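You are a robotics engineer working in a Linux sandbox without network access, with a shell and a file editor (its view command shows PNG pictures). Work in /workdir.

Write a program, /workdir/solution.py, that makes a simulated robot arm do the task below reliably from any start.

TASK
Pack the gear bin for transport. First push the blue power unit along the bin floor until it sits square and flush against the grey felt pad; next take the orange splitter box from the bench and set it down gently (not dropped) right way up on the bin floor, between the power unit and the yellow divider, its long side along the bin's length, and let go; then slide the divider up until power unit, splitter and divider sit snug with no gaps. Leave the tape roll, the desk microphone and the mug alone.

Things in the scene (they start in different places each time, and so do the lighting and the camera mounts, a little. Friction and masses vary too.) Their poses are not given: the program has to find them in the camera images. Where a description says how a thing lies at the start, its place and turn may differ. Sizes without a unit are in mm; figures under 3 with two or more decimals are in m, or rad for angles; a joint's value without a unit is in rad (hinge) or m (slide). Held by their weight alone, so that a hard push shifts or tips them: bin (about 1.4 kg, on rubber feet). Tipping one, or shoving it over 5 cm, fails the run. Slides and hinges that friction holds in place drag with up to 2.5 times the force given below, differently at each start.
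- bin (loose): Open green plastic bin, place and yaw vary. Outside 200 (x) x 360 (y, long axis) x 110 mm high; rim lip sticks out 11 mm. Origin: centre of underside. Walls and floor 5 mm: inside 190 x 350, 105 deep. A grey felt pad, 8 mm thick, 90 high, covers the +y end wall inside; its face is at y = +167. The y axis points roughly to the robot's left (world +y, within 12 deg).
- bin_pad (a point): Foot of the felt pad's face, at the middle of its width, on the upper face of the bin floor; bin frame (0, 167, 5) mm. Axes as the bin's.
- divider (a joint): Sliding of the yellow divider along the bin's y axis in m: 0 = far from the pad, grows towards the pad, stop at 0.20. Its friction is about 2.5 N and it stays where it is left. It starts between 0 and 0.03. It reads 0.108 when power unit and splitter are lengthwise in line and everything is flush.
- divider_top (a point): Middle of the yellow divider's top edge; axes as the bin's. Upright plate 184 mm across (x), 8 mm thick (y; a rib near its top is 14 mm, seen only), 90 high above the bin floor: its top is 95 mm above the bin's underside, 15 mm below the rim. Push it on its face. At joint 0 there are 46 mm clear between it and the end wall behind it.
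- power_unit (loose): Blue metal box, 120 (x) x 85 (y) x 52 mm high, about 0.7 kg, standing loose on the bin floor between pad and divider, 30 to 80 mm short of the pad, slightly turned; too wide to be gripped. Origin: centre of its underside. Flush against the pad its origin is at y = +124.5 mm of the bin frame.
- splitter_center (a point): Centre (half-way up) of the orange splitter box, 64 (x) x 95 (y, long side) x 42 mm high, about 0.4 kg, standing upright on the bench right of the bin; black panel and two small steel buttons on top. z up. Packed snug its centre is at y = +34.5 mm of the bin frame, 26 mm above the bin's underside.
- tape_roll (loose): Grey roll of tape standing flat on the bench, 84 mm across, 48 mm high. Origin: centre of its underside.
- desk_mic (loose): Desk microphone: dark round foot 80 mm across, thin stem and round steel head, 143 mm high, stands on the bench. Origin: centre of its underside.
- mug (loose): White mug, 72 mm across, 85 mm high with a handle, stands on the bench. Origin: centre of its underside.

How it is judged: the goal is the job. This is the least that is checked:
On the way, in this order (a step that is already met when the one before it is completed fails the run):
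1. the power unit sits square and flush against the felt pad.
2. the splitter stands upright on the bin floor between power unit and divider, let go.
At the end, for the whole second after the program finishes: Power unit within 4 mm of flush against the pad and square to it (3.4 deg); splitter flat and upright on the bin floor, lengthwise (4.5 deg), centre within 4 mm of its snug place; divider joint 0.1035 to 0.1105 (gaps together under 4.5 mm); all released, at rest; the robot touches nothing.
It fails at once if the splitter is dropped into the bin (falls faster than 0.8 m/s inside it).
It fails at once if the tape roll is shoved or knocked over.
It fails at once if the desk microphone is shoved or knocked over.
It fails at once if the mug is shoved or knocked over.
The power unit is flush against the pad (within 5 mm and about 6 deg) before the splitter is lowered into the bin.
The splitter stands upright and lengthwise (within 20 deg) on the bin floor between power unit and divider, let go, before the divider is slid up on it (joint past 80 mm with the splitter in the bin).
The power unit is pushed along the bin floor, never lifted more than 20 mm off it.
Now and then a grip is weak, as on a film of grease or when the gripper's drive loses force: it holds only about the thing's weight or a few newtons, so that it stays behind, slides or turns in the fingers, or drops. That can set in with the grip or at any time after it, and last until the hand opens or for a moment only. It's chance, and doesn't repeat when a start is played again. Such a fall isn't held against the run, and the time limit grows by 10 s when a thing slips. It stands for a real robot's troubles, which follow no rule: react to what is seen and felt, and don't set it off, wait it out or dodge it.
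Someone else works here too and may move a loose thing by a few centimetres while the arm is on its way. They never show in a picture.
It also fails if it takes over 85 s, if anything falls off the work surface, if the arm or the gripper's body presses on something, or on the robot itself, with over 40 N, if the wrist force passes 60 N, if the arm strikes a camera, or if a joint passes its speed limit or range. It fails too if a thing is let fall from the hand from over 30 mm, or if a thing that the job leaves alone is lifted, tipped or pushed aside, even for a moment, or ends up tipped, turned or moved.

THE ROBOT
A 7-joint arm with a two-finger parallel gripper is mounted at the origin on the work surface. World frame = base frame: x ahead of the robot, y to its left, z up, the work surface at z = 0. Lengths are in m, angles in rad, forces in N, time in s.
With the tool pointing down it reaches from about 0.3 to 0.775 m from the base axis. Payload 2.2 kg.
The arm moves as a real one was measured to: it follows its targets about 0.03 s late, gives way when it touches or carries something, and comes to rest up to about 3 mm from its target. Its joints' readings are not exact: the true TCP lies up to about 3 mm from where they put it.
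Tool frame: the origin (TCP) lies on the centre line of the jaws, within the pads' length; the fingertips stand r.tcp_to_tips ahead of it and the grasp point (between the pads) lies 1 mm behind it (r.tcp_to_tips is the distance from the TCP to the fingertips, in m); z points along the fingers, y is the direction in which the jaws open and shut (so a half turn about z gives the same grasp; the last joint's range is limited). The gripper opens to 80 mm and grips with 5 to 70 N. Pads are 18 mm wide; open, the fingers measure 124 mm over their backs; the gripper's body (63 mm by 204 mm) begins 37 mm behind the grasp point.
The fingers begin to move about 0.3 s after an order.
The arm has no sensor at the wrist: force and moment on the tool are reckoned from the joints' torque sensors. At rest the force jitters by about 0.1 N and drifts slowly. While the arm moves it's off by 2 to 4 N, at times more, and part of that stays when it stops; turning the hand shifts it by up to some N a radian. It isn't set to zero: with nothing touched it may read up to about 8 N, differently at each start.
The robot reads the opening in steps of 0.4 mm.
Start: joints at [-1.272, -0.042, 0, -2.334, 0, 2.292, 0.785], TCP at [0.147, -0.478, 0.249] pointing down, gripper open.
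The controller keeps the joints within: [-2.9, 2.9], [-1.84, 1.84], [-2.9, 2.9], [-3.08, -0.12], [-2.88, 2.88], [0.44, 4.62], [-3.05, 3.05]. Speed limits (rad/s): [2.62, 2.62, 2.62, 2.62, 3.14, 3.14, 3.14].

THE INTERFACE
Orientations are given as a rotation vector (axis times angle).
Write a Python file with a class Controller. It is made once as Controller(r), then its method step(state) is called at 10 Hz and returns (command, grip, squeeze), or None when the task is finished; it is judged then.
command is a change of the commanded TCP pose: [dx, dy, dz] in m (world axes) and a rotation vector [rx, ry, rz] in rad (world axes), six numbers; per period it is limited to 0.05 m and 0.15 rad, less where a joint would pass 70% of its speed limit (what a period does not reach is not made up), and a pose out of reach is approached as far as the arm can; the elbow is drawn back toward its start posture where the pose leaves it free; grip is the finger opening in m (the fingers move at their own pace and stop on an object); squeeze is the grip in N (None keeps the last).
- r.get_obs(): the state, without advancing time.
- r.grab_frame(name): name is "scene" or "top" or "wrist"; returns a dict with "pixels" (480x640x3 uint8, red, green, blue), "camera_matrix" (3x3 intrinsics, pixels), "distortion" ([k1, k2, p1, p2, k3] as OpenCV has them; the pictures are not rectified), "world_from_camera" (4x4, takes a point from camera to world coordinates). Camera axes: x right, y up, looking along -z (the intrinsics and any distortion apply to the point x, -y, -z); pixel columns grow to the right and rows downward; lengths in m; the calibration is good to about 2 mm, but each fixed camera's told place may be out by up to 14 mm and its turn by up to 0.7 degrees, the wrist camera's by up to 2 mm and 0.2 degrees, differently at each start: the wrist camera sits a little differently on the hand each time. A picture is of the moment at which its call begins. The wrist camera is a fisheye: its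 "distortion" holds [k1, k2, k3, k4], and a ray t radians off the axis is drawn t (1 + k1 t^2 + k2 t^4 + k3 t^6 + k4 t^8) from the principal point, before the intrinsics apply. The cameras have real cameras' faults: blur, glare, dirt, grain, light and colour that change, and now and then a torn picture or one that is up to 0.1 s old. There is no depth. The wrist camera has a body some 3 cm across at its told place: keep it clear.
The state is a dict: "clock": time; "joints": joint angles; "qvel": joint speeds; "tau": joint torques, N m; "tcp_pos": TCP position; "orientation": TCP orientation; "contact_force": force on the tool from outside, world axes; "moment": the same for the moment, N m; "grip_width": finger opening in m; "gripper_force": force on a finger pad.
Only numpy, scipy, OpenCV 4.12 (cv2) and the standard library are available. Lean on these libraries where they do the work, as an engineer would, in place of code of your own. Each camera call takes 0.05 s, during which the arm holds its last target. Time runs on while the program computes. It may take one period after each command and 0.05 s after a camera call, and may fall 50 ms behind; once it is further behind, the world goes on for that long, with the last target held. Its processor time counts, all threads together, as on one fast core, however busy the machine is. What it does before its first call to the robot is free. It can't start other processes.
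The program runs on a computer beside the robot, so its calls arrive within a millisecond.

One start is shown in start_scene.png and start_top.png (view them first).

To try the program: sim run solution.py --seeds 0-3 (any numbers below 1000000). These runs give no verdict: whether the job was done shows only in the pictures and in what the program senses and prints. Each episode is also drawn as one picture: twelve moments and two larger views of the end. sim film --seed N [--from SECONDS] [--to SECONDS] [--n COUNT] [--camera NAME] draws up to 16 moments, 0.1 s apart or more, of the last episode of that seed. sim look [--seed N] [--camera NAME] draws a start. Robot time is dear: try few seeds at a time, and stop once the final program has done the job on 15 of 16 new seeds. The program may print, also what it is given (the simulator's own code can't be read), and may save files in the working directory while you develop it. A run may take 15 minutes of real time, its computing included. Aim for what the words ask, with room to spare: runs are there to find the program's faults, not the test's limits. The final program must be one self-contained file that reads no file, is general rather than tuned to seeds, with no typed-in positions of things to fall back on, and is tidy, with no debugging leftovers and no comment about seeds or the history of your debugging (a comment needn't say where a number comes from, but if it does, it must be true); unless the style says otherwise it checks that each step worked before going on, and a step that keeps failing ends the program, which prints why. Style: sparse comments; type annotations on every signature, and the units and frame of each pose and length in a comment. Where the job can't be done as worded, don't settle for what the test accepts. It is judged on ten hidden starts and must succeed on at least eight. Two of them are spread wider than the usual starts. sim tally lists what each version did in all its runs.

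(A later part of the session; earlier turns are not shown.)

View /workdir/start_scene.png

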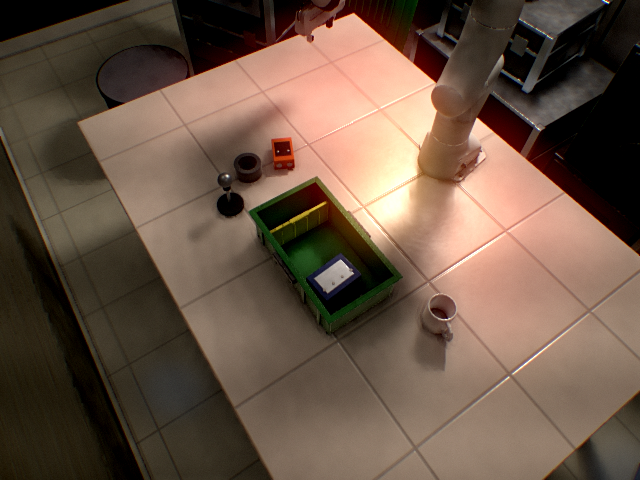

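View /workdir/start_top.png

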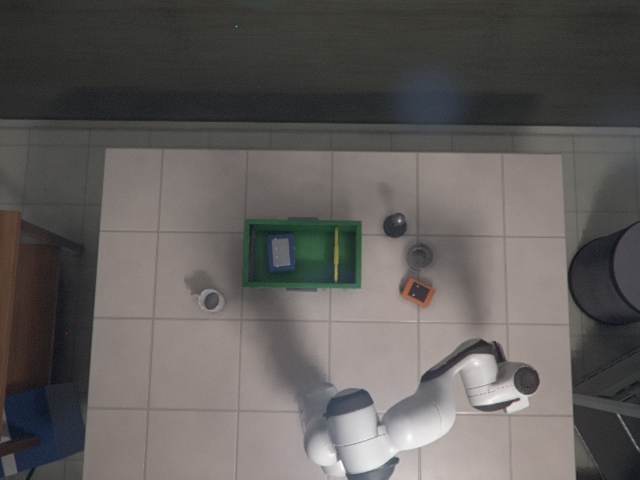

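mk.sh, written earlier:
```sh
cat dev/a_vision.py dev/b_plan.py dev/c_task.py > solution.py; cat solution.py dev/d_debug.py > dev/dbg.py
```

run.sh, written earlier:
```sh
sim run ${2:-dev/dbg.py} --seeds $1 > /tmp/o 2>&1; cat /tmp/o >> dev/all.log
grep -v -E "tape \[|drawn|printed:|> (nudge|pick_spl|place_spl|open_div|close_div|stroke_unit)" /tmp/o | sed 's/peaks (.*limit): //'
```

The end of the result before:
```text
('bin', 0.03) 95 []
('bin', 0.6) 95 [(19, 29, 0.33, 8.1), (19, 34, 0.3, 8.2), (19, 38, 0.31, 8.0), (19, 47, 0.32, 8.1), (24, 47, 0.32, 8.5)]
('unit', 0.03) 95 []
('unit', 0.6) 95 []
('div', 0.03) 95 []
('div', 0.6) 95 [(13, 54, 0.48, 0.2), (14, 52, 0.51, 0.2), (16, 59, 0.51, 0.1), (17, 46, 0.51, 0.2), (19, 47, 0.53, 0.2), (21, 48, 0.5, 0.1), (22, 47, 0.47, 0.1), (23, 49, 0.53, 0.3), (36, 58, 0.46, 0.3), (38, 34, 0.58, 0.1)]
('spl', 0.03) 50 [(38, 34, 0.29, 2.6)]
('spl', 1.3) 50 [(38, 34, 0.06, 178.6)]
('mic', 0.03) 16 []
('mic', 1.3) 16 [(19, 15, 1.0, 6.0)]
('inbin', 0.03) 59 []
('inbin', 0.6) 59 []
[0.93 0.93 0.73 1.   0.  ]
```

```bash
cd /workdir; PYTHONPATH=dev python3 - <<'E'
from sub import *
T='dev/c_task.py'
sub(T,("        return view.fit(DIVIDER_TOP, model,","        rib = apply(rough, corners((-0.032, -0.012, DIVIDER_SIZE[2]), (0.032, 0.012, DIVIDER_SIZE[2])))\n        return view.without(rib).fit(DIVIDER_TOP, model,"),
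("[fit_from(0.01, swung) for swung in np.linspace(-0.7, 0.7, 5)]","[fit_from(*start) for start in product((0.004, 0.013), np.linspace(-0.75, 0.75, 9))]"))
E
sh dev/mk.sh; python3 dev/stress.py | grep -E "div|^\["; sh dev/run.sh 5007,6005 solution.py
```

```text
('div', 0.03) 95 []
('div', 0.6) 95 []
[0.93 0.93 0.73 1.   0.  ]
seed 5007: ran (54.59 s, 0.64 s of it while the program computed)
  {'wrist_N': 9.2, 'joint_speed': 0.52}
    Packed, as measured in the bin frame: power unit y 0.1241 m, yaw 0.001 rad; splitter y 0.0337 m, yaw 0.001 rad; divider joint 0.1064 m.
seed 6005: ran (49.05 s, 0.9 s of it while the program computed)
  {'wrist_N': 12.06, 'joint_speed': 0.48}; upsets: ['splitter was moved 30 mm at 14.8 s']
    Packed, as measured in the bin frame: power unit y 0.1242 m, yaw -0.001 rad; splitter y 0.0346 m, yaw 0.001 rad; divider joint 0.1077 m.
2 run
```

```bash
cd /workdir; cat > dev/t17.py <<'E'
import sys,pickle,types;sys.path[:0]=['.']
from solution import *
np.set_printoptions(precision=2,suppress=True,linewidth=200)
for n in (13,17,19,22):
  for t,cam,f,bl,B,S,at in pickle.load(open(f'data/r_{n}.pkl','rb'))['frames']:
    if cam=='top' or abs(np.linalg.norm(bl[1][0]-bl[2][0])+.004-.0636)>.002: continue
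    for sl,a in((-.012,0),(-.008,.6)):
        h=grasp(-1,.008,.024)@pose(z=-.009)@pose(pitch=a)@pose(z=.009-sl);pads=at@pose(z=-.009);sp=pose(z=.009)@np.linalg.inv(h);v=View(f,bl[:1])
        fs=[v.fit(PANEL,lambda q:pads@pose(*q[:3],pitch=q[3])@sp,np.array([0,0,*s])) for s in [(0,0)]+list(product((.004,.013),np.linspace(-.75,.75,9)))]
        b=max(fs,key=lambda x:x.support);print(n,sl,a,fs[0].values*[1e3,1e3,1e3,1],round(fs[0].support,2),b.values*[1e3,1e3,1e3,1],round(b.support,2),sum(x.support>.9 for x in fs),hand_coordinates(np.linalg.inv(b.at)@at)[[1,2,4]]*[1e3,1e3,1])
    break
E
python3 dev/t17.py
```

```text
13 -0.012 0 [ 2.19  0.15 11.04 -0.  ] 1.0 [ 2.19  0.15 11.04 -0.  ] 1.0 9 [10.19 17.04  0.  ]
13 -0.008 0.6 [-3.35  0.06 -7.29  0.03] 1.0 [-3.35  0.06 -7.29  0.03] 1.0 5 [-8.11  8.47  0.57]
17 -0.012 0 [ 0.78  0.33 11.6   0.01] 1.0 [ 0.78  0.33 11.6   0.01] 1.0 9 [ 8.76 17.61 -0.01]
17 -0.008 0.6 [-5.06  0.29 -6.9   0.03] 0.94 [-5.04  0.36 -6.78  0.04] 1.0 8 [-9.21  9.75  0.56]
19 -0.012 0 [2.74 0.91 9.87 0.  ] 0.98 [-7.14  0.28  2.15 -0.35] 1.0 8 [-1.03 10.97  0.35]
19 -0.008 0.6 [-3.52  0.28 -7.53  0.02] 0.94 [6.83 0.25 6.   0.61] 1.0 6 [10.34 17.45 -0.01]
22 -0.012 0 [ 2.15  0.64 11.15 -0.01] 1.0 [ 2.15  0.64 11.15 -0.01] 1.0 8 [10.17 17.13  0.01]
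22 -0.008 0.6 [-2.63  0.67 -4.56  0.11] 1.0 [-2.63  0.67 -4.56  0.11] 1.0 7 [-5.23  9.68  0.49]
```

```bash
cd /workdir; PYTHONPATH=dev python3 - <<'E'
from sub import *
V='dev/a_vision.py';T='dev/c_task.py'
sub(V,('''values: Array) -> Fit:
        """Fit the outline; `model` turns parameters (m, rad) into the shape's world pose."""''','''values: Array,
            tolerance: float = 0.0015) -> Fit:
        """Fit the outline; `model` turns parameters (m, rad) into the shape's world pose.

        Edges within `tolerance` (m; more from afar) count as support.
        """'''),("max(0.0015, 0.0025 *","max(tolerance, 0.0025 *"))
sub(T,("np.array([0, 0, slid, swung]))","np.array([0, 0, slid, swung]), 0.0003)"),("fit.support < 0.7:","fit.support < 0.85:"))
E
sh dev/mk.sh; python3 dev/stress.py | tail -1; python3 dev/reg.py | grep -E "^held"; sed -i 's/np.array(\[0,0,\*s\]))/np.array([0,0,*s]),.0003)/' dev/t17.py; python3 dev/t17.py
```

```text
[1. 1. 1. 1. 1.]
held 40 support min/p5 old 1.0 1.0 new 1.0 1.0
held new range [ 4.52 16.53 -0.16] [10.9  21.01  4.17]
13 -0.012 0 [ 2.19  0.15 11.04 -0.  ] 1.0 [ 2.19  0.15 11.04 -0.  ] 1.0 7 [10.19 17.04  0.  ]
13 -0.008 0.6 [-3.35  0.06 -7.29  0.03] 0.4 [6.41 0.16 5.52 0.59] 1.0 2 [ 9.86 16.85  0.01]
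17 -0.012 0 [ 0.78  0.33 11.6   0.01] 1.0 [ 0.78  0.33 11.6   0.01] 1.0 6 [ 8.76 17.61 -0.01]
17 -0.008 0.6 [-5.06  0.29 -6.9   0.03] 0.38 [5.16 0.35 6.08 0.6 ] 1.0 4 [ 8.64 17.48 -0.  ]
19 -0.012 0 [2.74 0.91 9.87 0.  ] 0.98 [ 2.07  0.26 11.2  -0.  ] 1.0 6 [10.07 17.19  0.  ]
19 -0.008 0.6 [-3.52  0.28 -7.53  0.02] 0.4 [6.83 0.25 6.   0.61] 1.0 4 [10.34 17.45 -0.01]
22 -0.012 0 [ 2.15  0.64 11.15 -0.01] 1.0 [ 2.15  0.64 11.15 -0.01] 1.0 6 [10.17 17.13  0.01]
22 -0.008 0.6 [-2.63  0.67 -4.56  0.11] 0.41 [7.17 0.64 6.03 0.61] 1.0 4 [10.67 17.48 -0.01]
```

```bash
cd /workdir; md5sum solution.py; sh dev/run.sh 7000-7007 solution.py; cp /tmp/o /tmp/o1
```

```text
5bb623eece283bab930c721493ce183b  solution.py
seed 7000: ran (48.73 s, 0.88 s of it while the program computed)
  {'wrist_N': 10.86, 'joint_speed': 0.5}
    Packed, as measured in the bin frame: power unit y 0.1241 m, yaw -0.001 rad; splitter y 0.0340 m, yaw 0.001 rad; divider joint 0.1069 m.
seed 7001: ran (66.38 s, 1.08 s of it while the program computed)
  {'wrist_N': 9.89, 'joint_speed': 0.71}
    Packed, as measured in the bin frame: power unit y 0.1242 m, yaw 0.000 rad; splitter y 0.0341 m, yaw 0.001 rad; divider joint 0.1071 m.
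seed 7002: ran (48.44 s, 0.89 s of it while the program computed)
  {'wrist_N': 13.56, 'joint_speed': 0.46}
    Packed, as measured in the bin frame: power unit y 0.1242 m, yaw 0.002 rad; splitter y 0.0338 m, yaw 0.001 rad; divider joint 0.1067 m.
seed 7003: ran (64.55 s, 1.05 s of it while the program computed)
  {'wrist_N': 10.6, 'joint_speed': 0.6}
    Packed, as measured in the bin frame: power unit y 0.1248 m, yaw -0.002 rad; splitter y 0.0347 m, yaw 0.001 rad; divider joint 0.1079 m.
seed 7004: ran (50.22 s, 0.87 s of it while the program computed)
  {'wrist_N': 14.04, 'joint_speed': 0.7}
    Packed, as measured in the bin frame: power unit y 0.1246 m, yaw 0.001 rad; splitter y 0.0342 m, yaw 0.001 rad; divider joint 0.1072 m.
seed 7005: ran (51.73 s, 0.78 s of it while the program computed)
  {'wrist_N': 8.78, 'joint_speed': 0.57}; upsets: ['splitter was moved 30 mm at 16.5 s']
    Packed, as measured in the bin frame: power unit y 0.1242 m, yaw -0.001 rad; splitter y 0.0340 m, yaw 0.001 rad; divider joint 0.1068 m.
seed 7006: ran (47.78 s, 0.83 s of it while the program computed)
  {'wrist_N': 11.2, 'joint_speed': 0.5}
    Packed, as measured in the bin frame: power unit y 0.1244 m, yaw -0.001 rad; splitter y 0.0343 m, yaw 0.001 rad; divider joint 0.1073 m.
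seed 7007: ran (40.14 s, 0.64 s of it while the program computed)
  {'wrist_N': 8.05, 'joint_speed': 0.75}; upsets: ['splitter was moved 20 mm at 16.7 s']
    Stopped: cannot make out the splitter.
8 run
```

```bash
cd /workdir; cp $(grep "7007 drawn" /tmp/o | awk '{print $NF}') m.png; cp $(grep "7001 drawn" /tmp/o | awk '{print $NF}') f1.png; cp $(grep "7003 drawn" /tmp/o | awk '{print $NF}') f3.png; sh dev/run.sh 7007; grep "tape \[" /tmp/o
```

View /workdir/m.png

View /workdir/f1.png

```text
seed 7007: ran (40.05 s, 0.65 s of it while the program computed)
  {'wrist_N': 11.12, 'joint_speed': 0.75}; upsets: ['splitter was moved 20 mm at 16.8 s']
      4.7 bin [622.9  41.6   8.5] z -1.4 unit [-6.2 80.1 -1.7] div 23.7
     13.9 bin [622.9  41.3   8.4] z -1.4 unit [ -7.  124.3  -0. ] div -0.8
     16.1 grasp [ 10.  18. -90.  -0.] room -1.0
     16.1 grasp [-27.5  22.2 -90.  -29.8] room 11.7
     25.2 closed True [ 601.7 -376.5    2.9] w 64.0
     25.2 > shift_splitter
     31.9 grasp [ 10.  18. -90.  -0.] room -1.0
     31.9 grasp [-24.  21. -90.  -0.] room 14.4
     38.0 weak fit splitter 0.27 frame 11
     38.1 weak fit splitter 0.29 frame 12
     38.3 weak fit splitter 0.31 frame 13
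     38.5 weak fit splitter 0.27 frame 14
     38.6 weak fit splitter 0.27 frame 15
    Stopped: cannot make out the splitter.
     38.8 log data/r_40.pkl
1 run
     16.1    tape [ 500.6 -359.2] mic [ 500.6 -237.2] splitter [ 602.2 -359.7]
     20.4    tape [ 500.6 -359.2] mic [ 500.6 -237.2] splitter [ 603.1 -376.4]
     31.9    tape [ 500.6 -359.2] mic [ 496.6 -231.2] splitter [ 579.4 -348.6]
     34.9    tape [ 500.6 -359.2] mic [ 496.6 -231.2] splitter [ 579.3 -350. ]
```

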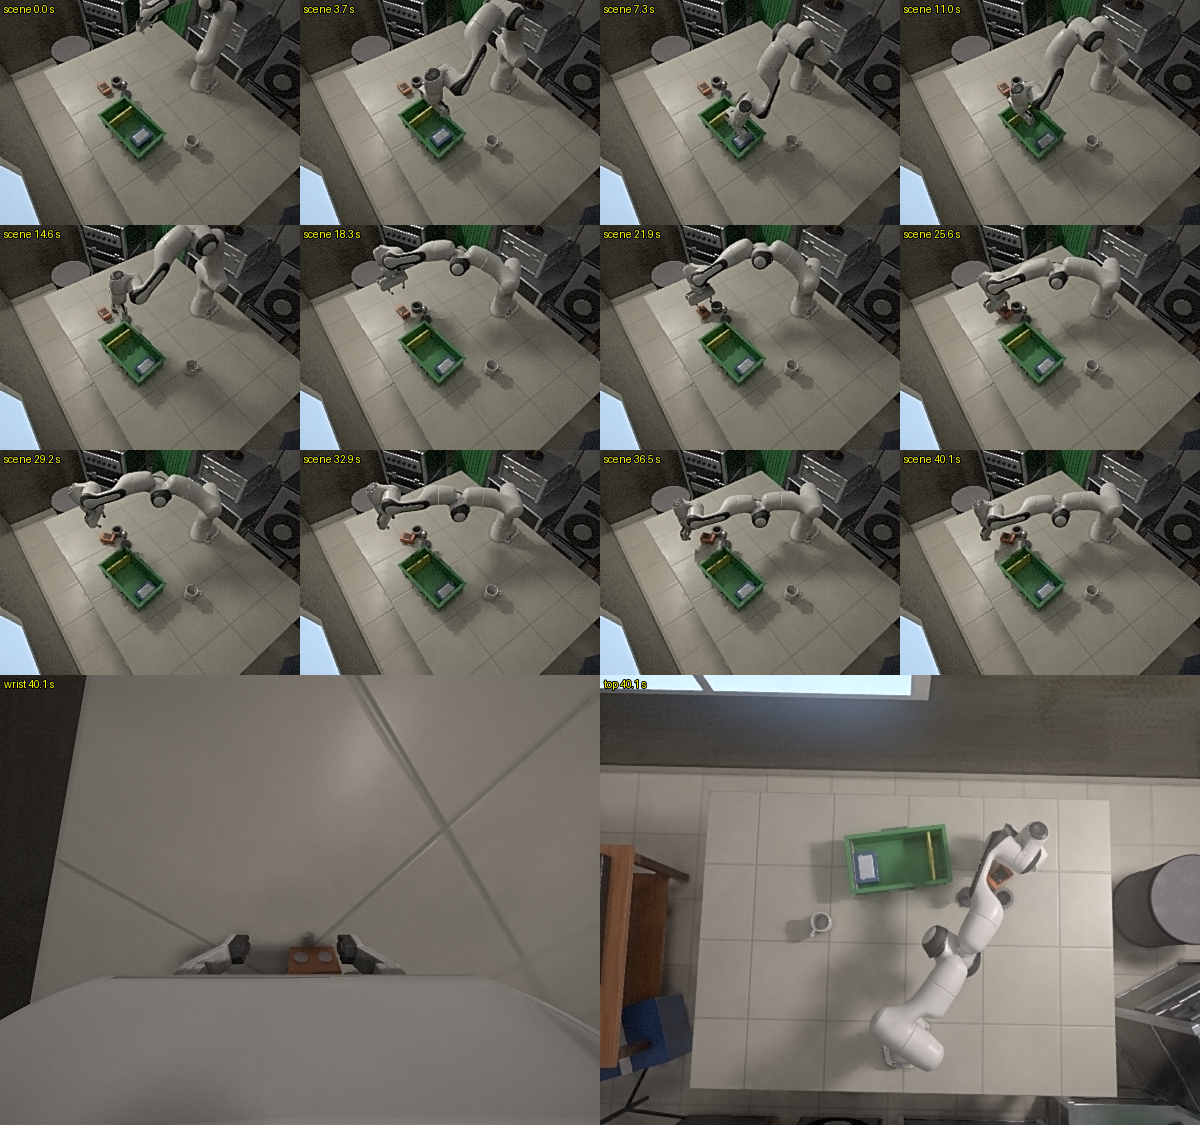

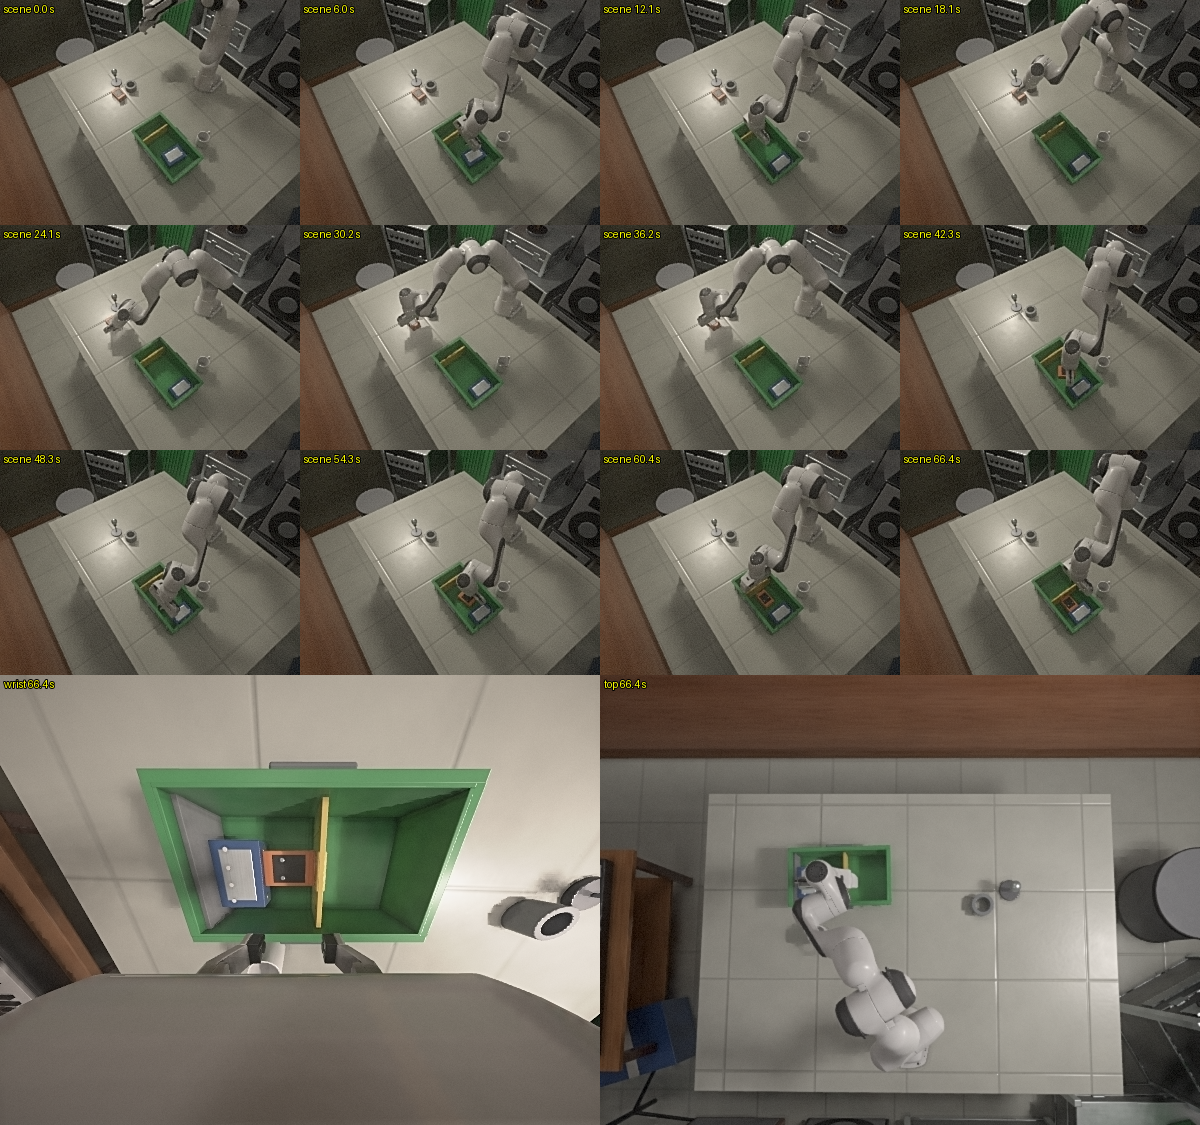

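```bash
cd /workdir; cat dev/b_plan.py; cat dev/mc.py
```

```bash
cd /workdir; cat dev/c_task.py
```

```text


# -------------------------------------------------------------------------------- planning

GRASP_OPENING = 0.078  # m
PLACE_TURN = np.radians(52)  # splitter's yaw in the bin frame at which the hand fits in the bin
PLACE_Y = 0.016  # m, bin frame: where the splitter's centre is set down
PIVOT_BEHIND = 0.046  # m from its centre to the point the splitter turns about when pushed
LEAN = np.radians(20)  # keeps the hand's body off the wall while a fingertip works next to it
NUDGE_Z = FLOOR_Z + SPLITTER_SIZE[2] - 0.014  # m, bin frame: fingertip height for turning it
NUDGE_X = 0.081  # m, bin frame: as near to a wall as the fingertips go
NUDGE_INNER_X = 0.025  # m, bin frame: further in, the camera would near the opposite wall
NUDGE_STANDOFF = 0.0155  # m from the leaning fingertips to the face they touch

# Rows of (half-size x, half-size y, centre x, centre y, front z) in m, hand frame. Each box runs
# back along -z without end, so it also holds the room that a straight approach needs.
HAND_BOXES = np.array(
    [(0.011, GRASP_OPENING / 2 + back, 0, 0, z)
     for back, z in ((0.012, 0.0), (0.017, -0.012), (0.022, -0.024), (0.026, -0.034))]
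    + [(0.0315, BODY_HALF_LENGTH, 0, 0, -0.046), (0.02, 0.02, 0.07, 0.007, -0.073),
       (0.07, 0.07, 0, 0, -0.14)])
SPLITTER_BOXES = np.array([(SPLITTER_SIZE[0] / 2, SPLITTER_SIZE[1] / 2, 0, 0, 0.0)])


def balls(points: Array, z: float, radius: float) -> Array:
    """Rows of (x, y, z, radius) in m, in the frame of the plane `points`."""
    return np.c_[points, np.full((len(points), 2), (z, radius))]


def loop(half_x: float, half_y: float) -> Array:
    """Points (m) round a rectangle about the origin."""
    ends = np.array([(1, 1), (-1, 1), (-1, -1), (1, -1), (1, 1)]) * (half_x, half_y)
    return np.vstack([np.linspace(a, b, int(np.linalg.norm(b - a) / 0.012), endpoint=False)
                      for a, b in zip(ends, ends[1:])])


def obstacles(bin_at: Array, tape: Array, mic: Array, near: Array) -> Array:
    """Bin, tape roll and microphone round `near`, as balls; poses and places in m, world frame."""
    rim = np.vstack([balls(loop(0.111, 0.191), RIM_Z, 0.001), balls(loop(0.1, 0.18), 0.04, 0.001),
                     balls(loop(WALL_X, 0.175), RIM_Z, 0.001)])
    rim[:, :3] = apply(bin_at, rim[:, :3])
    every = np.vstack([rim, balls(tape + circle(TAPE_RADIUS, 32), TAPE_HEIGHT, 0.001),
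                       balls(mic + circle(MIC_FOOT_RADIUS, 32), MIC_FOOT_HEIGHT, 0.001),
                       balls(mic[None], MIC_HEAD_Z, MIC_HEAD_RADIUS),
                       balls(mic[None], 0.09, 0.012), balls(mic[None], 0.06, 0.008)])
    return every[np.linalg.norm(every[:, :2] - near[:2], axis=1) < 0.24]


def clearance(poses: Array, boxes: Array, things: Array) -> Array:
    """Least gap (m) between `boxes` and the balls `things` for each of many world poses."""
    local = (things[None, :, :3] - poses[:, None, :3, 3]) @ poses[:, :3, :3]
    gaps = np.full(len(poses), 0.1)
    for half_x, half_y, x, y, z in boxes:
        dx = np.maximum(np.abs(local[..., 0] - x) - half_x, 0)
        dy = np.maximum(np.abs(local[..., 1] - y) - half_y, 0)
        dz = np.maximum(local[..., 2] - z, 0)
        distance = np.sqrt(dx ** 2 + dy ** 2 + dz ** 2) - things[:, 3]
        gaps = np.minimum(gaps, distance.min(axis=1, initial=0.1))
    return gaps


def hand_room(poses: Array, things: Array) -> Array:
    """Clearance (m) of the hand at many world poses; negative where the arm cannot hold one."""
    x, y = poses[:, 0, 3], poses[:, 1, 3]
    last_joint = np.pi / 4 + np.arctan2(y, x) - np.arctan2(poses[:, 1, 0], poses[:, 0, 0])
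    reachable = (np.abs(last_joint) + np.abs(poses[:, 2, 0]) < 2.8) & (poses[:, 0, 0] > -0.85)
    reachable &= np.abs(np.hypot(x, y) - 0.54) < 0.24
    return np.where(reachable, clearance(poses, HAND_BOXES, things), -1.0)


def grasp(side: int, along: float, depth: float, pitch: float = 0.0) -> Array:
    """Hand pose in the splitter's frame: camera at its `side` end, pads `along` (m) from its
    centre, fingertips `depth` (m) below its top."""
    pads = hand(0, along, SPLITTER_SIZE[2] - depth + PAD_BEHIND_TIPS, side * np.pi / 2, pitch)
    return pads @ pose(z=PAD_BEHIND_TIPS)


def grasp_table(options: list[tuple], cost: Callable[..., float]) -> tuple[Array, Array]:
    """Hand poses in the splitter's frame, and the clearance (m) worth giving up to avoid each."""
    return np.array([grasp(*o) for o in options]), np.array([cost(*o) for o in options])


# Gripping a little off centre leaves the splitter off the bin's middle, with room to be turned.
UPRIGHT_GRASPS = grasp_table(
    list(product((-1, 1), (0.010, 0.005), (0.024, 0.018))),
    lambda side, along, depth: 0.001 * side + 0.2 * (0.010 - along) + 0.5 * (0.024 - depth))
LEANING_GRASPS = grasp_table(
    list(product((-1, 1), np.linspace(-0.032, 0.032, 9), (0.021, 0.016), np.linspace(-0.52, 0.52, 9))),
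    lambda side, along, depth, pitch: 0.0005 * side + 0.05 * abs(along) + 0.3 * (0.021 - depth)
    + 0.005 * abs(pitch))


def best_grasp(at: Array, table: tuple[Array, Array], things: Array) -> tuple[Array, float]:
    """Best hand pose (splitter's frame) for the splitter at world pose `at`, and its clearance (m)."""
    grasps, costs = table
    room = hand_room(at @ grasps, things)
    best = np.argmax(np.minimum(room, 0.014) - costs)
    return grasps[best], room[best]


def plan_shift(at: Array, held: Array, things: Array) -> Array | None:
    """Nearby world pose at which the splitter can be gripped from straight above.

    `at` is its world pose and `held` the hand's pose in its frame while it is taken there.
    """
    steps = np.linspace(-0.075, 0.075, 7)
    moves = np.array(list(product(steps, steps, np.linspace(-1.05, 1.05, 7))))
    moves = moves[np.argsort(np.linalg.norm(moves * [1, 1, 0.06], axis=1))]
    wanted = min(0.008, hand_room((at @ held)[None], things)[0] - 0.001)
    for margin, move in product((0.018, 0.011), moves):
        end = at @ pose(move[0], move[1], 0, move[2])
        if hand_room(end @ UPRIGHT_GRASPS[0][::4], things).max() < margin:
            continue
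        path = np.array([at @ pose(x, y, 0, yaw) for x, y, yaw in np.linspace(0, move, 9)[1:]])
        if (hand_room(path @ held, things).min() > wanted
                and clearance(path @ DOWN, SPLITTER_BOXES, things).min() > 0.005):
            return end
    return None


def extent(turn: float) -> Array:
    """Half the splitter's x and y extent (m) when it is turned by `turn` (rad)."""
    return np.abs(pose(yaw=turn)[:2, :2]) @ SPLITTER_SIZE[:2] / 2


def turning_stroke(start: Array, side: int, y_range: tuple[float, float]) -> list[Array]:
    """Hand poses (bin frame) that turn the splitter with closed fingers, as far as there is room.

    `start` is its x, y (m) and yaw (rad) in the bin frame. The fingers push near one end of the
    long face at `side` of x, with the hand's y kept within `y_range` (m).
    """
    x, y, turn = start
    sense = np.sign(turn)
    end = -side * sense
    about = pose(x, y, 0, turn) @ pose(y=-end * PIVOT_BEHIND)
    path = []
    for gap, turned in [(0.006, 0.0)] + [(0.0, a) for a in np.arange(0, abs(turn) - 0.15, 0.05)]:
        box = about @ pose(yaw=-sense * turned) @ pose(y=end * PIVOT_BEHIND)
        touch = apply(box, np.array([side * (SPLITTER_SIZE[0] / 2 + gap), end * 0.034, 0]))
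        tip_x, tip_y = touch[:2] + np.array([side * NUDGE_STANDOFF, side * sense * 0.012])
        half = extent(turn - sense * turned)
        if (not NUDGE_INNER_X < side * tip_x < NUDGE_X or not y_range[0] < tip_y < y_range[1]
                or half[0] - side * box[0, 3] > NUDGE_X - NUDGE_STANDOFF
                or turned and box[1, 3] + half[1] > PAD_Y - UNIT_SIZE[1]):
            break
        path.append(hand(tip_x, tip_y, NUDGE_Z, pitch=side * LEAN))
    return path


def squaring_stroke(start: Array, side: int, y_range: tuple[float, float]) -> list[Array]:
    """Hand poses (bin frame) that push the splitter square and to the middle with both fingers.

    The arguments are those of `turning_stroke`.
    """
    x, y, turn = start
    tip_y = np.clip(y, y_range[0], 0.030)
    outside = SPLITTER_SIZE[0] / 2 + NUDGE_STANDOFF
    first = x + side * (outside / np.cos(turn) + 0.037 * np.tan(abs(turn)) + 0.004)
    first -= (tip_y - y) * np.tan(turn)
    last = side * np.clip(outside + side * x - PIVOT_BEHIND * abs(turn), NUDGE_INNER_X, outside)
    if abs(first) > NUDGE_X + 0.002 or abs(tip_y - y) > 0.02:
        return []
    return [hand(tip_x, tip_y, NUDGE_Z, pitch=side * LEAN)
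            for tip_x in (np.clip(first, -NUDGE_X, NUDGE_X), last)]


# ---------------------------------------------------------------------------------- moving


class Arm:
    """Motions of the hand, as generators that yield one command per period."""

    def __init__(self, robot: Any) -> None:
        self.robot = robot
        self.state = robot.get_obs()
        self.tips = pose(z=robot.tcp_to_tips)
        self.target = self.at
        self.opening, self.squeeze = MAX_OPENING, 20.0
        self.carrying = False

    @property
    def at(self) -> Array:
        """Measured hand pose, world frame."""
        tcp = pose(*self.state["tcp_pos"])
        tcp[:3, :3] = Rotation.from_rotvec(self.state["orientation"]).as_matrix()
        return tcp @ self.tips

    @property
    def force(self) -> Array:
        """N, world axes."""
        return np.array(self.state["contact_force"])

    @property
    def dropped(self) -> bool:
        return self.carrying and abs(self.state["grip_width"] - SPLITTER_SIZE[0]) > 0.008

    def view(self, camera: str = "wrist") -> View:
        blinds = hand_blinds(self.at, self.state["grip_width"]) if camera == "wrist" else []
        return View(self.robot.grab_frame(camera), blinds)

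    def send(self, at: Array) -> Steps:
        """One period towards the world pose `at`."""
        old, new = (p @ np.linalg.inv(self.tips) for p in (self.target, at))
        self.target = at
        turn = Rotation.from_matrix(new[:3, :3] @ old[:3, :3].T).as_rotvec()
        yield np.r_[new[:3, 3] - old[:3, 3], turn]

    def wait(self, seconds: float) -> Steps:
        for _ in range(round(seconds / PERIOD)):
            yield np.zeros(6)

    def move(self, goal: Array, speed: float = 0.4, limit: float = 25.0) -> Steps:
        """Ease to the world pose `goal` at up to `speed` (m/s).

        Returns False, having stopped, if the force changes by `limit` (N) or the load is lost.
        """
        start = hand_coordinates(self.target)
        change = hand_coordinates(goal) - start
        length, angle = np.linalg.norm(change[:3]), np.linalg.norm(change[3:])
        duration = max(1.5 * length / speed, np.sqrt(6 * length / 1.8), 1.5 * angle / 1.35,
                       np.sqrt(6 * angle / 6.0), PERIOD)
        count = int(np.ceil(duration / PERIOD))
        rest = self.force
        for share in np.arange(1, count + 1) / count:
            before = self.target
            yield from self.send(hand(*(start + change * share ** 2 * (3 - 2 * share))))
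            if np.linalg.norm(self.force - rest) > limit:
                yield from self.send(before)
                return False
            if self.dropped:
                return False
        return True

    def settle(self) -> Steps:
        """Come to rest in free space, and make up what the arm fell short of its target."""
        goal = self.target
        for _ in range(3):
            for _ in range(6):
                yield from self.wait(PERIOD)
                if np.abs(self.state["qvel"]).max() < 0.02:
                    break
            error = np.linalg.inv(goal) @ self.at
            if (np.linalg.norm(error[:3, 3]) < 0.002
                    and Rotation.from_matrix(error[:3, :3]).magnitude() < 0.012):
                return
            self.target = self.at
            yield from self.move(goal)

    def go(self, goal: Array, speed: float = 0.4) -> Steps:
        """Move through free space to the world pose `goal` and rest there."""
        if not (yield from self.move(goal, speed)) and not self.dropped:
            raise Failure("the arm met something on its way")
        yield from self.settle()

    def rise(self, z: float) -> Steps:
        """Straight up, until the fingertips are at least at `z` (m, world frame)."""
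        if z > self.target[2, 3]:
            yield from self.move(pose(z=z - self.target[2, 3]) @ self.target, 0.2, np.inf)

    def slide(self, goal: Array, speed: float, rest: Array, limit: float) -> Steps:
        """Move steadily to the place of the world pose `goal` at `speed` (m/s), until the force
        against the motion exceeds `rest` (N, world axes) by `limit` (N). Returns True if it did."""
        start, way = self.target, goal[:3, 3] - self.target[:3, 3]
        length = np.linalg.norm(way)
        count = max(1, round(length / speed / PERIOD))
        for step in range(1, count + 1):
            yield from self.send(pose(*way * step / count) @ start)
            if (rest - self.force) @ way > limit * length:
                return True
        return False

    def press(self, goal: Array, speed: float, limit: float, beyond: float = 0.005,
              sink: float = 0.0) -> Steps:
        """Push a thing at `speed` (m/s) to a stop that is expected near the world pose `goal`.

        The stop is felt as a rise in the drag; `limit` (N) is more than sliding ever takes, and the
        hand goes at most `beyond` (m) past the goal. Once in contact it bears down by `sink` (m),
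        which loads the bin's feet so that they hold.
        """
        rest = self.force
        way = goal[:3, 3] - self.target[:3, 3]
        way /= np.linalg.norm(way)
        drags, sunk = [3.0] * 4, 0.0
        for _ in range(120):
            left = (goal[:3, 3] - self.at[:3, 3]) @ way
            drag = (rest - self.force) @ way
            if left > 0.005:
                drags.append(drag)
            stopped = left <= 0.005 and drag > max(np.median(drags[-7:]), 2.5) + 4.0
            if stopped or drag > limit or left < -beyond:
                break
            pace = np.clip(3.0 * (left - 0.004), 0.014, speed)
            down = min(0.002, sink - sunk) if drag > 3.0 else 0.0
            sunk += down
            yield from self.send(pose(*pace * PERIOD * way - [0, 0, down]) @ self.target)
        lag = (self.target[:3, 3] - self.at[:3, 3]) @ way
        yield from self.move(pose(*[0, 0, sunk] - (lag + 0.003) * way) @ self.target, 0.05, np.inf)

    def fingers(self, opening: float, squeeze: float = 20.0) -> Steps:
        """Order an opening (m) and a grip (N), and wait until the fingers stand still."""
        ordered = opening == self.opening
        self.opening, self.squeeze = opening, squeeze
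        if not ordered:
            yield from self.wait(0.4)
        for _ in range(20):
            before = self.state["grip_width"]
            if abs(before - opening) < 0.0012:
                return
            yield from self.wait(PERIOD)
            if abs(self.state["grip_width"] - before) < 0.0003:
                return
import sys,time;sys.path.insert(0,'.')
from solution import *
np.set_printoptions(precision=0,suppress=True,linewidth=170)
rng=np.random.default_rng(0);N=0;st={'direct':0,'shift':0,'fail':0};ts=[];rooms=[]
def bd(B,p):
    l=apply(np.linalg.inv(B),np.c_[p,np.zeros(len(p))]);return np.linalg.norm(np.maximum(abs(l[:,:2])-[.1,.18],0),axis=1).min()
while N<600:
    B=pose(rng.uniform(.44,.64),rng.uniform(0,.23),0,rng.uniform(-.25,.25))
    s,t,m=np.c_[rng.uniform(.42,.66,3),rng.uniform(-.45,-.14,3)]
    if min(np.linalg.norm(s-t),np.linalg.norm(s-m),np.linalg.norm(m-t))<.103 or bd(B,np.array([t,m]))<.06 or bd(B,s[None])<.075: continue
    if rng.random()<.4:
        a=rng.uniform(0,7);s=s+rng.uniform(.015,.03)*np.array([np.cos(a),np.sin(a)])
    S=pose(*s,0,rng.uniform(-.85,.85));P=apply(S,np.c_[loop(.032,.0475),np.zeros(len(loop(.032,.0475)))])[:,:2]
    if bd(B,P)<.02 or min(np.linalg.norm(P-t,axis=1).min(),np.linalg.norm(P-m,axis=1).min())<.052: continue
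    N+=1;t0=time.process_time();th=obstacles(B,t,m,s);h,r=best_grasp(S,UPRIGHT_GRASPS,th)
    if r>=.006: st['direct']+=1;continue
    h,r=best_grasp(S,LEANING_GRASPS,th);e=plan_shift(S,h,th);ts.append(time.process_time()-t0);rooms.append(r)
    if r<.003 or e is None:
        st['fail']+=1;I=np.linalg.inv(S);print('room %.1f'%(r*1e3),e is None,'tape',apply(I,np.r_[t,0])[:2]*1e3,'mic',apply(I,np.r_[m,0])[:2]*1e3,'bin %.0f'%(bd(B,P)*1e3),hand_coordinates(h)*[0,1e3,1e3,57,57,0],planar(S)*[1e3,1e3,57])
    else: st['shift']+=1
print(st,np.percentile(ts,[50,90,100])*1e3,np.percentile(rooms,[5,25,50])*1e3)
```

```text


# --------------------------------------------------------------------------------- the job

UNIT_FACE_Y = PAD_Y - UNIT_SIZE[1]  # m, bin frame: the power unit's free face when it is flush
OVER_RIM = 0.092  # m, bin frame: fingertip height at which all of the hand's body clears the rim
OVER_ALL = 0.165  # m, world frame: fingertip height that clears the microphone
ROLL = 0.21  # rad: lifts one end of the hand's body over the divider
GOOD_FIT = 0.58  # least support; a splitter that does not show its panel stays below it


class Controller:
    def __init__(self, r: Any) -> None:
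        self.arm = Arm(r)
        self.bin = self.splitter = np.eye(4)  # world poses
        self.unit = np.zeros(3)  # x, y (m) and yaw (rad), bin frame
        self.divider = 0.0  # joint value, m
        self.bin_view: View | None = None
        self.job = self.pack()

    def step(self, state: dict) -> tuple[Array, float, float] | None:
        self.arm.state = state
        try:
            return next(self.job), self.arm.opening, self.arm.squeeze
        except StopIteration:
            return None
        except Failure as failure:
            print(f"Stopped: {failure}.")
            return None

    def pack(self) -> Steps:
        yield from self.find_roughly()
        yield from self.level_bin()
        yield from self.push_unit()
        yield from self.bring_splitter()
        yield from self.align_splitter()
        yield from self.close_divider()

    # Looking.

    def see(self, name: str, measure: Callable[[View], Fit], camera: str = "wrist") -> Steps:
        """Take pictures until `measure` gives a good fit; returns it and the picture."""
        arm = self.arm
        for attempt in range(5):
            view = arm.view(camera)
            fit = measure(view)
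            if fit.support > GOOD_FIT:
                return fit, view
            if attempt % 2 and camera == "wrist" and arm.target[2, 3] > 0.14:
                yield from arm.go(pose(0.02, 0.03, 0.03) @ arm.target)  # out of the glare
            yield from arm.wait(PERIOD)
        raise Failure(f"cannot make out the {name}")

    def find_roughly(self) -> Steps:
        """Search the bench in front of the robot with the overhead camera."""
        ahead = pose(0.55)  # middle of the arm's reach
        fit, _ = yield from self.see("bin", lambda v: v.locate(BIN, ahead, 0.38, 0.45), "top")
        self.bin = fit.at
        beside, bin_corners = pose(self.bin[0, 3], self.bin[1, 3] - 0.45), apply(self.bin, BIN.points)
        fit, _ = yield from self.see(
            "splitter", lambda v: v.without(bin_corners).locate(SPLITTER, beside, 0.28, 1.6), "top")
        self.splitter = fit.at

    def measure_bin(self, view: View) -> Fit:
        return view.locate(BIN, self.bin, 0.06, 0.15)

    def level_bin(self) -> Steps:
        """Fit the bin's height too, which takes up the error in the arm's reckoning of its own."""

        def measure(view: View) -> Fit:
            start = np.r_[self.measure_bin(view).values, 0.0]
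            fit = view.fit(BIN, lambda v: pose(v[0], v[1], v[3], v[2]), start)
            fit.support *= abs(fit.values[3]) < 0.008
            return fit

        yield from self.arm.go(self.bin @ hand(-0.05, 0.02, 0.24))
        fit, _ = yield from self.see("bin", measure)
        self.bin = fit.at

    def measure_divider(self, view: View) -> Fit:
        def model(joint: Array) -> Array:
            return self.bin @ pose(0, DIVIDER_HOME_Y + joint[0], FLOOR_Z)

        rough = view.search(DIVIDER_TOP, model(np.array([0.06])), 0.07, np.zeros(1))
        rib = apply(rough, corners((-0.032, -0.012, DIVIDER_SIZE[2]), (0.032, 0.012, DIVIDER_SIZE[2])))
        return view.without(rib).fit(DIVIDER_TOP, model, self.in_bin(rough)[1:2] - DIVIDER_HOME_Y)

    def measure_unit(self, view: View) -> Fit:
        return view.locate(UNIT, self.bin @ pose(0, 0.08, FLOOR_Z), 0.07, 0.45)

    def in_bin(self, at: Array) -> Array:
        """x, y (m) and yaw (rad) in the bin frame of the world pose `at`."""
        return planar(np.linalg.inv(self.bin) @ at)

    def inspect_bin(self) -> Steps:
        """Look into the bin and measure it, the power unit and the divider."""
        yield from self.arm.go(self.bin @ hand(-0.05, 0.02, 0.19))
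        fit, self.bin_view = yield from self.see("bin", self.measure_bin)
        self.bin = fit.at
        fit = yield from self.see_in_bin("power unit", self.measure_unit)
        self.unit = self.in_bin(fit.at)
        fit = yield from self.see_in_bin("divider", self.measure_divider)
        self.divider = fit.values[0]

    def see_in_bin(self, name: str, measure: Callable[[View], Fit]) -> Steps:
        """Like `see`, but begins with the picture in which the bin was just measured."""
        fit = measure(self.bin_view)
        if fit.support <= GOOD_FIT:
            fit, _ = yield from self.see(name, measure)
        return fit

    @property
    def divider_face(self) -> float:
        """y (m, bin frame) of the divider's face towards the pad."""
        return DIVIDER_HOME_Y + self.divider + DIVIDER_SIZE[1] / 2

    @property
    def unit_flush(self) -> bool:
        return UNIT_FACE_Y + UNIT_SIZE[1] / 2 - self.unit[1] < 0.0025 and abs(self.unit[2]) < 0.03

    # The power unit.

    def push_unit(self) -> Steps:
        self.arm.opening = 0.05
        yield from self.inspect_bin()
        for _ in range(4):
            if not self.unit_flush:
                yield from self.stroke_unit()
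            if self.divider > 0.006:
                yield from self.open_divider()
            yield from self.inspect_bin()
            if self.unit_flush and self.divider <= 0.006:
                return
        raise Failure("the power unit will not sit flush" if not self.unit_flush
                      else "the divider will not slide back")

    def stroke_unit(self) -> Steps:
        """Push with the back of one finger, the hand rolled so that its body clears the divider."""
        arm = self.arm
        for _ in range(3):
            x, y, turn = self.unit
            face = y - UNIT_SIZE[1] / 2 - 0.025 * abs(turn)
            if UNIT_FACE_Y - face < 0.02:  # a corner is at the pad: push on the side that lags
                x -= np.clip(0.2 * turn, -0.02, 0.02)
            x = np.clip(x + 0.003, -0.045, 0.045)
            arm.opening = np.clip(2 * (face - self.divider_face - 0.078), 0.0, 0.05)
            back = arm.opening / 2 + 0.0195  # m from the hand's origin to the face it pushes

            def at(y: float, z: float = 0.043 + 0.1 * arm.opening) -> Array:
                """World hand pose for fingertips at `y`, `z` (m, bin frame)."""
                return self.bin @ hand(x, y, z, pitch=0.17, roll=ROLL)

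            start = face - back - 0.007
            yield from arm.go(at(start, 0.10))
            fit, _ = yield from self.see("power unit", self.measure_unit)
            if np.linalg.norm((self.in_bin(fit.at) - self.unit) * [0.5, 1, 0.06]) < 0.007:
                break
            yield from self.inspect_bin()
        else:
            raise Failure("the power unit is never where it was last seen")
        yield from arm.fingers(arm.opening)
        if (yield from arm.move(at(start), 0.12, limit=9.0)):
            yield from arm.wait(PERIOD)
            if back > 0.035:  # any closer and the hand's body would reach the pad first
                yield from arm.press(at(UNIT_FACE_Y - back), 0.06, 13.0)
            else:
                yield from arm.slide(at(0.03), 0.06, arm.force, 11.0)
        yield from arm.rise(OVER_RIM)

    def open_divider(self) -> Steps:
        """Slide the divider back to its stop, which makes room for the hand."""
        arm = self.arm
        arm.opening = 0.02
        back = arm.opening / 2 + 0.014  # m from the hand's origin to the face it pushes
        start = self.divider_face + back + 0.012
        yield from arm.move(self.bin @ hand(0, start + 0.015, OVER_RIM))
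        yield from arm.fingers(arm.opening)
        if (yield from arm.move(self.bin @ hand(0, start, 0.081), 0.1, limit=9.0)):
            home = self.divider_face - self.divider + back + 0.002
            yield from arm.press(self.bin @ hand(0, home, 0.081), 0.04, 12.0, beyond=0.0, sink=0.007)
        yield from arm.move(self.bin @ pose(0, 0.012, 0.011) @ np.linalg.inv(self.bin) @ arm.target)

    # The splitter.

    def measure_splitter(self, view: View) -> Fit:
        near = pose(self.splitter[0, 3], self.splitter[1, 3], self.bin[2, 3])
        return view.locate(SPLITTER, near, 0.09, 1.6)

    def bring_splitter(self) -> Steps:
        for _ in range(4):
            self.arm.opening = GRASP_OPENING
            held, mic = yield from self.pick_splitter()
            if (yield from self.place_splitter(held, mic)):
                return
            if (yield from self.find_fallen()):
                return
        raise Failure("the splitter keeps slipping from the fingers")

    def find_fallen(self) -> Steps:
        """Find the splitter again after a slip. True if it stands on the bin floor."""
        arm = self.arm
        arm.carrying = False
        arm.opening = GRASP_OPENING
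        near = pose(*arm.at[:2, 3], self.bin[2, 3])
        yield from arm.rise(OVER_ALL)
        if self.in_bin(near)[1] > -0.26:
            yield from self.inspect_bin()
            fit = self.bin_view.locate(SPLITTER, self.bin @ pose(0, -0.01, FLOOR_Z), 0.07, 1.6)
            x, y, _ = self.in_bin(fit.at)
            if fit.support > GOOD_FIT and abs(x) < WALL_X and self.divider_face < y < UNIT_FACE_Y:
                return True
        yield from arm.go(self.view_of(near))
        fit, _ = yield from self.see("fallen splitter standing upright",
                                     lambda v: v.locate(SPLITTER, near, 0.19, 1.6))
        x, y, _ = self.in_bin(fit.at)
        if abs(x) < 0.11 and abs(y) < 0.19:
            raise Failure("the splitter has fallen into the bin out of the fingers' reach")
        self.splitter = fit.at
        return False

    @staticmethod
    def view_of(at: Array) -> Array:
        """World hand pose from which the camera overlooks the bench round the world pose `at`."""
        return hand(at[0, 3], at[1, 3], 0.23, -0.5, 0.12) @ pose(-0.05)

    def pick_splitter(self) -> Steps:
        """Grip the splitter from above; returns the hand's pose in its frame and the microphone's
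        x, y (m, world frame). Where there is no room, it is first moved with a leaning hand."""
        arm = self.arm
        clutter = Clutter(self.splitter[:2, 3])

        def look() -> Steps:
            fit, view = yield from self.see("splitter", self.measure_splitter)
            self.splitter = fit.at
            clutter.add(view.without(apply(fit.at, SPLITTER.points), apply(self.bin, BIN.points)))
            return obstacles(self.bin, *clutter.places(), fit.at[:3, 3])

        yield from arm.rise(OVER_ALL)
        yield from arm.go(self.view_of(self.splitter))
        things = yield from look()
        for _ in range(6):
            held, room = best_grasp(self.splitter, UPRIGHT_GRASPS, things)
            shifted = None
            if room < 0.006:
                held, room = best_grasp(self.splitter, LEANING_GRASPS, things)
                shifted = plan_shift(self.splitter, held, things)
                if room < 0.003 or shifted is None:
                    raise Failure("there is no room for the hand round the splitter")
            yield from arm.go(self.backed_off(self.splitter @ held, OVER_ALL))
            things = yield from look()
            if hand_room((self.splitter @ held)[None], things)[0] < min(room - 0.003, 0.006):
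                continue
            if (yield from self.close_on_splitter(held)):
                if shifted is None:
                    return held, clutter.places()[1]
                yield from self.shift_splitter(held, shifted)
            arm.carrying = False
            yield from arm.fingers(GRASP_OPENING)
            yield from arm.go(self.backed_off(arm.target, OVER_ALL))
            things = yield from look()
        raise Failure("cannot get a grip on the splitter")

    @staticmethod
    def backed_off(at: Array, z: float) -> Array:
        """The world hand pose `at`, drawn back along the fingers to height `z` (m)."""
        return at @ pose(z=(z - at[2, 3]) / at[2, 2])

    def close_on_splitter(self, held: Array) -> Steps:
        """Go down to `held` (splitter's frame) and grip; False if it has moved or is not gripped."""
        arm = self.arm
        planned = self.splitter
        yield from arm.move(self.backed_off(planned @ held, OVER_ALL))
        yield from arm.go(self.backed_off(planned @ held, 0.062), 0.25)
        fit, _ = yield from self.see("splitter", lambda v: v.locate(SPLITTER, planned, 0.04, 0.5))
        x, y, turn = planar(np.linalg.inv(planned) @ fit.at)
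        if abs(x) > 0.006 or abs(y) > 0.012 or abs(turn) > 0.06:
            return False
        self.splitter = planned @ pose(x, yaw=turn)  # from this near, its ends do not show well
        if not (yield from arm.move(self.splitter @ held, 0.09, limit=8.0)):
            return False
        yield from arm.fingers(0.0, 50.0)
        arm.carrying = True
        return not arm.dropped

    def shift_splitter(self, held: Array, goal: Array) -> Steps:
        """Skim the splitter, gripped at `held` (its frame), over the bench to the world pose `goal`."""
        arm = self.arm
        lift = pose(z=0.004)
        if ((yield from arm.move(lift @ arm.target))
                and (yield from arm.move(lift @ goal @ held, 0.12, limit=12.0))):
            self.splitter = goal
        yield from arm.wait(0.2)
        yield from arm.slide(pose(z=-0.006) @ arm.target, 0.01, arm.force, 4.0)

    def check_grip(self, view: View, held: Array) -> Array:
        """The hand's pose in the splitter's frame, which may have slid or swung from `held`."""
        pads = self.arm.at @ pose(z=-PAD_BEHIND_TIPS)
        splitter = pose(z=PAD_BEHIND_TIPS) @ np.linalg.inv(held)
        view = View(view.frame, view.blinds[:1])  # the fingers are below the panel

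        def fit_from(slid: float, swung: float) -> Fit:
            """Starts `slid` (m) down the fingers and `swung` (rad) about the jaws' axis."""
            return view.fit(PANEL, lambda v: pads @ pose(*v[:3], pitch=v[3]) @ splitter,
                            np.array([0, 0, slid, swung]), 0.0003)

        fit = fit_from(0.0, 0.0)
        if fit.support < 0.85:
            others = [fit_from(*start) for start in product((0.004, 0.013), np.linspace(-0.75, 0.75, 9))]
            fit = max(fit, *others, key=lambda f: f.support)
        return np.linalg.inv(fit.at) @ self.arm.at if fit.support > GOOD_FIT else held

    def set_down(self, held: Array, surface: float) -> Steps:
        """Lower the splitter until it stands flat at height `surface` (m, world frame) and let go.

        `held` is the hand's pose in its frame. Returns False if it meets something higher up.
        """
        arm = self.arm
        top = arm.target

        def at(z: float) -> Array:
            """World hand pose with the fingertips `z` (m) above the surface."""
            return pose(z=surface + z - top[2, 3]) @ top

        touching = apply(np.linalg.inv(held), block(SPLITTER_SIZE))[:, 2].max()
        standing = (held @ pose(z=-PAD_BEHIND_TIPS))[2, 3] - PAD_BEHIND_TIPS
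        rest = arm.force
        free = yield from arm.move(at(touching + 0.008), 0.17, limit=9.0)
        if not arm.dropped:
            yield from arm.wait(0.2)
            if arm.at[2, 3] > surface + max(touching + 0.02, SPLITTER_SIZE[2] + 0.008):
                yield from arm.move(top, 0.17, np.inf)
                return False
            tilted = touching > standing + 0.003
            if tilted:
                arm.squeeze = 8.0  # lets the splitter swing level as it lands
            yield from arm.slide(at(standing - 0.008), 0.015, arm.force if free else rest,
                                 9.0 if tilted else 6.0)
        arm.carrying = False
        yield from arm.fingers(0.076)
        return True

    def place_splitter(self, held: Array, mic: Array) -> Steps:
        """Carry it over and stand it diagonally in the bin; False if it slipped on the way.

        `held` is the hand's pose in the splitter's frame, `mic` an x, y (m) in the world frame.
        """
        arm = self.arm
        heading = PLACE_TURN + hand_coordinates(held)[3]
        start = arm.target[:2, 3]
        way = (self.bin @ pose(0, PLACE_Y))[:2, 3] - start
        passing = start + way * np.clip((mic - start) @ way / (way @ way), 0, 1)
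        height = held[2, 3] + (0.160 if np.linalg.norm(passing - mic) < 0.11 else RIM_Z + 0.020)
        yield from arm.move(pose(z=height - arm.target[2, 3]) @ arm.target, 0.2)
        if arm.dropped:
            return False
        yield from arm.wait(PERIOD)
        lifted = self.check_grip(arm.view(), held)
        moved = apply(held @ np.linalg.inv(lifted), SPLITTER.points) - SPLITTER.points
        slip = np.abs(moved).max(axis=0)
        if slip[1] > 0.013 or slip[2] > 0.008:
            if not (yield from self.set_down(lifted, self.bin[2, 3])):
                raise Failure("the splitter has slipped and cannot be put back on the bench")
            return False
        for _ in range(2):
            over = hand(0, PLACE_Y + held[1, 3] * np.cos(PLACE_TURN), height, heading)
            yield from arm.go(self.bin @ over)
            if arm.dropped:
                return False
            view = arm.view()
            held = self.check_grip(view, held)
            load = apply(arm.at @ np.linalg.inv(held), SPLITTER.points)
            fit = view.without(load).locate(BIN, self.bin, 0.05, 0.15)
            if fit.support > GOOD_FIT and np.abs(self.in_bin(fit.at) * [1, 1, 0.1]).max() > 0.003:
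                self.bin = fit.at
                yield from arm.go(self.bin @ over)
            if (yield from self.set_down(held, self.bin[2, 3] + FLOOR_Z)):
                yield from arm.rise(OVER_RIM)
                return True
        raise Failure("something in the bin is in the splitter's way")

    def inspect_splitter(self) -> Steps:
        """Look into the bin; returns the splitter's x, y (m) and yaw (rad) in the bin frame."""
        yield from self.inspect_bin()
        near = self.bin @ pose(0, -0.01, FLOOR_Z)
        fit = yield from self.see_in_bin("splitter standing upright in the bin",
                                         lambda v: v.locate(SPLITTER, near, 0.07, 1.6))
        return self.in_bin(fit.at)

    def align_splitter(self) -> Steps:
        """Turn the standing splitter lengthwise and bring it to the middle of the bin's width."""
        start = yield from self.inspect_splitter()
        for _ in range(7):
            x, _, turn = start
            if abs(turn) < 0.06 and abs(x) < 0.004:
                return
            y_range = (self.divider_face + BODY_HALF_LENGTH + 0.004, PAD_Y - BODY_HALF_LENGTH - 0.004)
            squaring = squaring_stroke(start, 1 if x > 0 else -1, y_range) if abs(turn) < 0.45 else []
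            turning = max((turning_stroke(start, side, y_range) for side in (1, -1)), key=len)
            if squaring:
                yield from self.nudge(squaring, 0.05)
            elif len(turning) > 5:
                yield from self.nudge(turning, 0.0)
            else:
                yield from self.drag_clear(start)
            start = yield from self.inspect_splitter()
        if abs(start[2]) > 0.1:
            raise Failure("the splitter will not turn lengthwise")

    def drag_clear(self, start: Array) -> Steps:
        """Draw the splitter by its top to where the fingers can get beside it.

        `start` is its x, y (m) and yaw (rad) in the bin frame.
        """
        arm = self.arm
        arm.opening = 0.0
        top = FLOOR_Z + SPLITTER_SIZE[2]
        turn = start[2]
        goal = np.array([0.008 * np.sign(turn), PLACE_Y - 0.025 * max(abs(turn) - PLACE_TURN, 0)])
        x, y = np.clip(start[:2], (-0.055, -0.07), (0.055, 0.045))
        yield from arm.go(self.bin @ hand(x, y, OVER_RIM, roll=ROLL))
        yield from arm.fingers(0.0)
        if (yield from arm.move(self.bin @ hand(x, y, top + 0.008, roll=ROLL), 0.1, limit=8.0)):
            yield from arm.wait(0.2)
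            yield from arm.slide(self.bin @ hand(x, y, top - 0.01, roll=ROLL), 0.02, arm.force, 9.0)
            way = self.bin[:3, :2] @ (goal - start[:2])
            yield from arm.move(pose(*way) @ arm.target, 0.07, limit=14.0)
            yield from arm.wait(0.2)
        yield from arm.rise(OVER_RIM)

    def nudge(self, stroke: list[Array], opening: float) -> Steps:
        """Go down beside the splitter with the fingers `opening` (m) apart, push along the hand
        poses `stroke` (bin frame), and come up again."""
        arm = self.arm
        arm.opening = opening
        path = [self.bin @ at for at in stroke]
        yield from arm.go(pose(z=OVER_RIM - NUDGE_Z) @ path[0])
        yield from arm.fingers(arm.opening)
        if (yield from arm.move(path[0], 0.12, limit=8.0)):
            rest = arm.force
            for at in path[1:]:
                if (yield from arm.slide(at, 0.045, rest, 11.0)):
                    break
            yield from arm.wait(PERIOD)
            way = path[0][:3, 3] - path[-1][:3, 3]
            yield from arm.move(pose(*0.005 * way / np.linalg.norm(way)) @ arm.target, limit=np.inf)
        yield from arm.rise(OVER_RIM)

    # The divider.

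    def close_divider(self) -> Steps:
        """Push from behind with both fingers, the hand across the bin and its body above the rim."""
        arm = self.arm
        arm.opening = 0.05

        def behind(joint: float, z: float = 0.081) -> Array:
            """World hand pose touching the divider at `joint` (m), at height `z` (m, bin frame)."""
            y = DIVIDER_HOME_Y + joint - DIVIDER_SIZE[1] / 2 - FINGER_HALF_WIDTH
            return self.bin @ hand(0, y, z, np.pi / 2)

        for _ in range(3):
            yield from arm.go(behind(self.divider - 0.012, RIM_Z + 0.02))
            if (yield from arm.move(behind(self.divider - 0.012), 0.12, limit=8.0)):
                yield from arm.wait(PERIOD)
                yield from arm.press(behind(DIVIDER_SNUG), 0.06, 18.0, sink=0.008)
            yield from arm.rise(RIM_Z + 0.01)
            _, y, turn = yield from self.inspect_splitter()
            if (self.unit_flush and abs(self.divider - DIVIDER_SNUG) < 0.0025 and abs(turn) < 0.04
                    and abs(UNIT_FACE_Y - SPLITTER_SIZE[1] / 2 - y) < 0.0025):
                print(f"Packed, as measured in the bin frame: power unit y {self.unit[1]:.4f} m, "
                      f"yaw {self.unit[2]:.3f} rad; splitter y {y:.4f} m, yaw {turn:.3f} rad; "
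                      f"divider joint {self.divider:.4f} m.")
                return
        raise Failure("the load will not close up snug")
```

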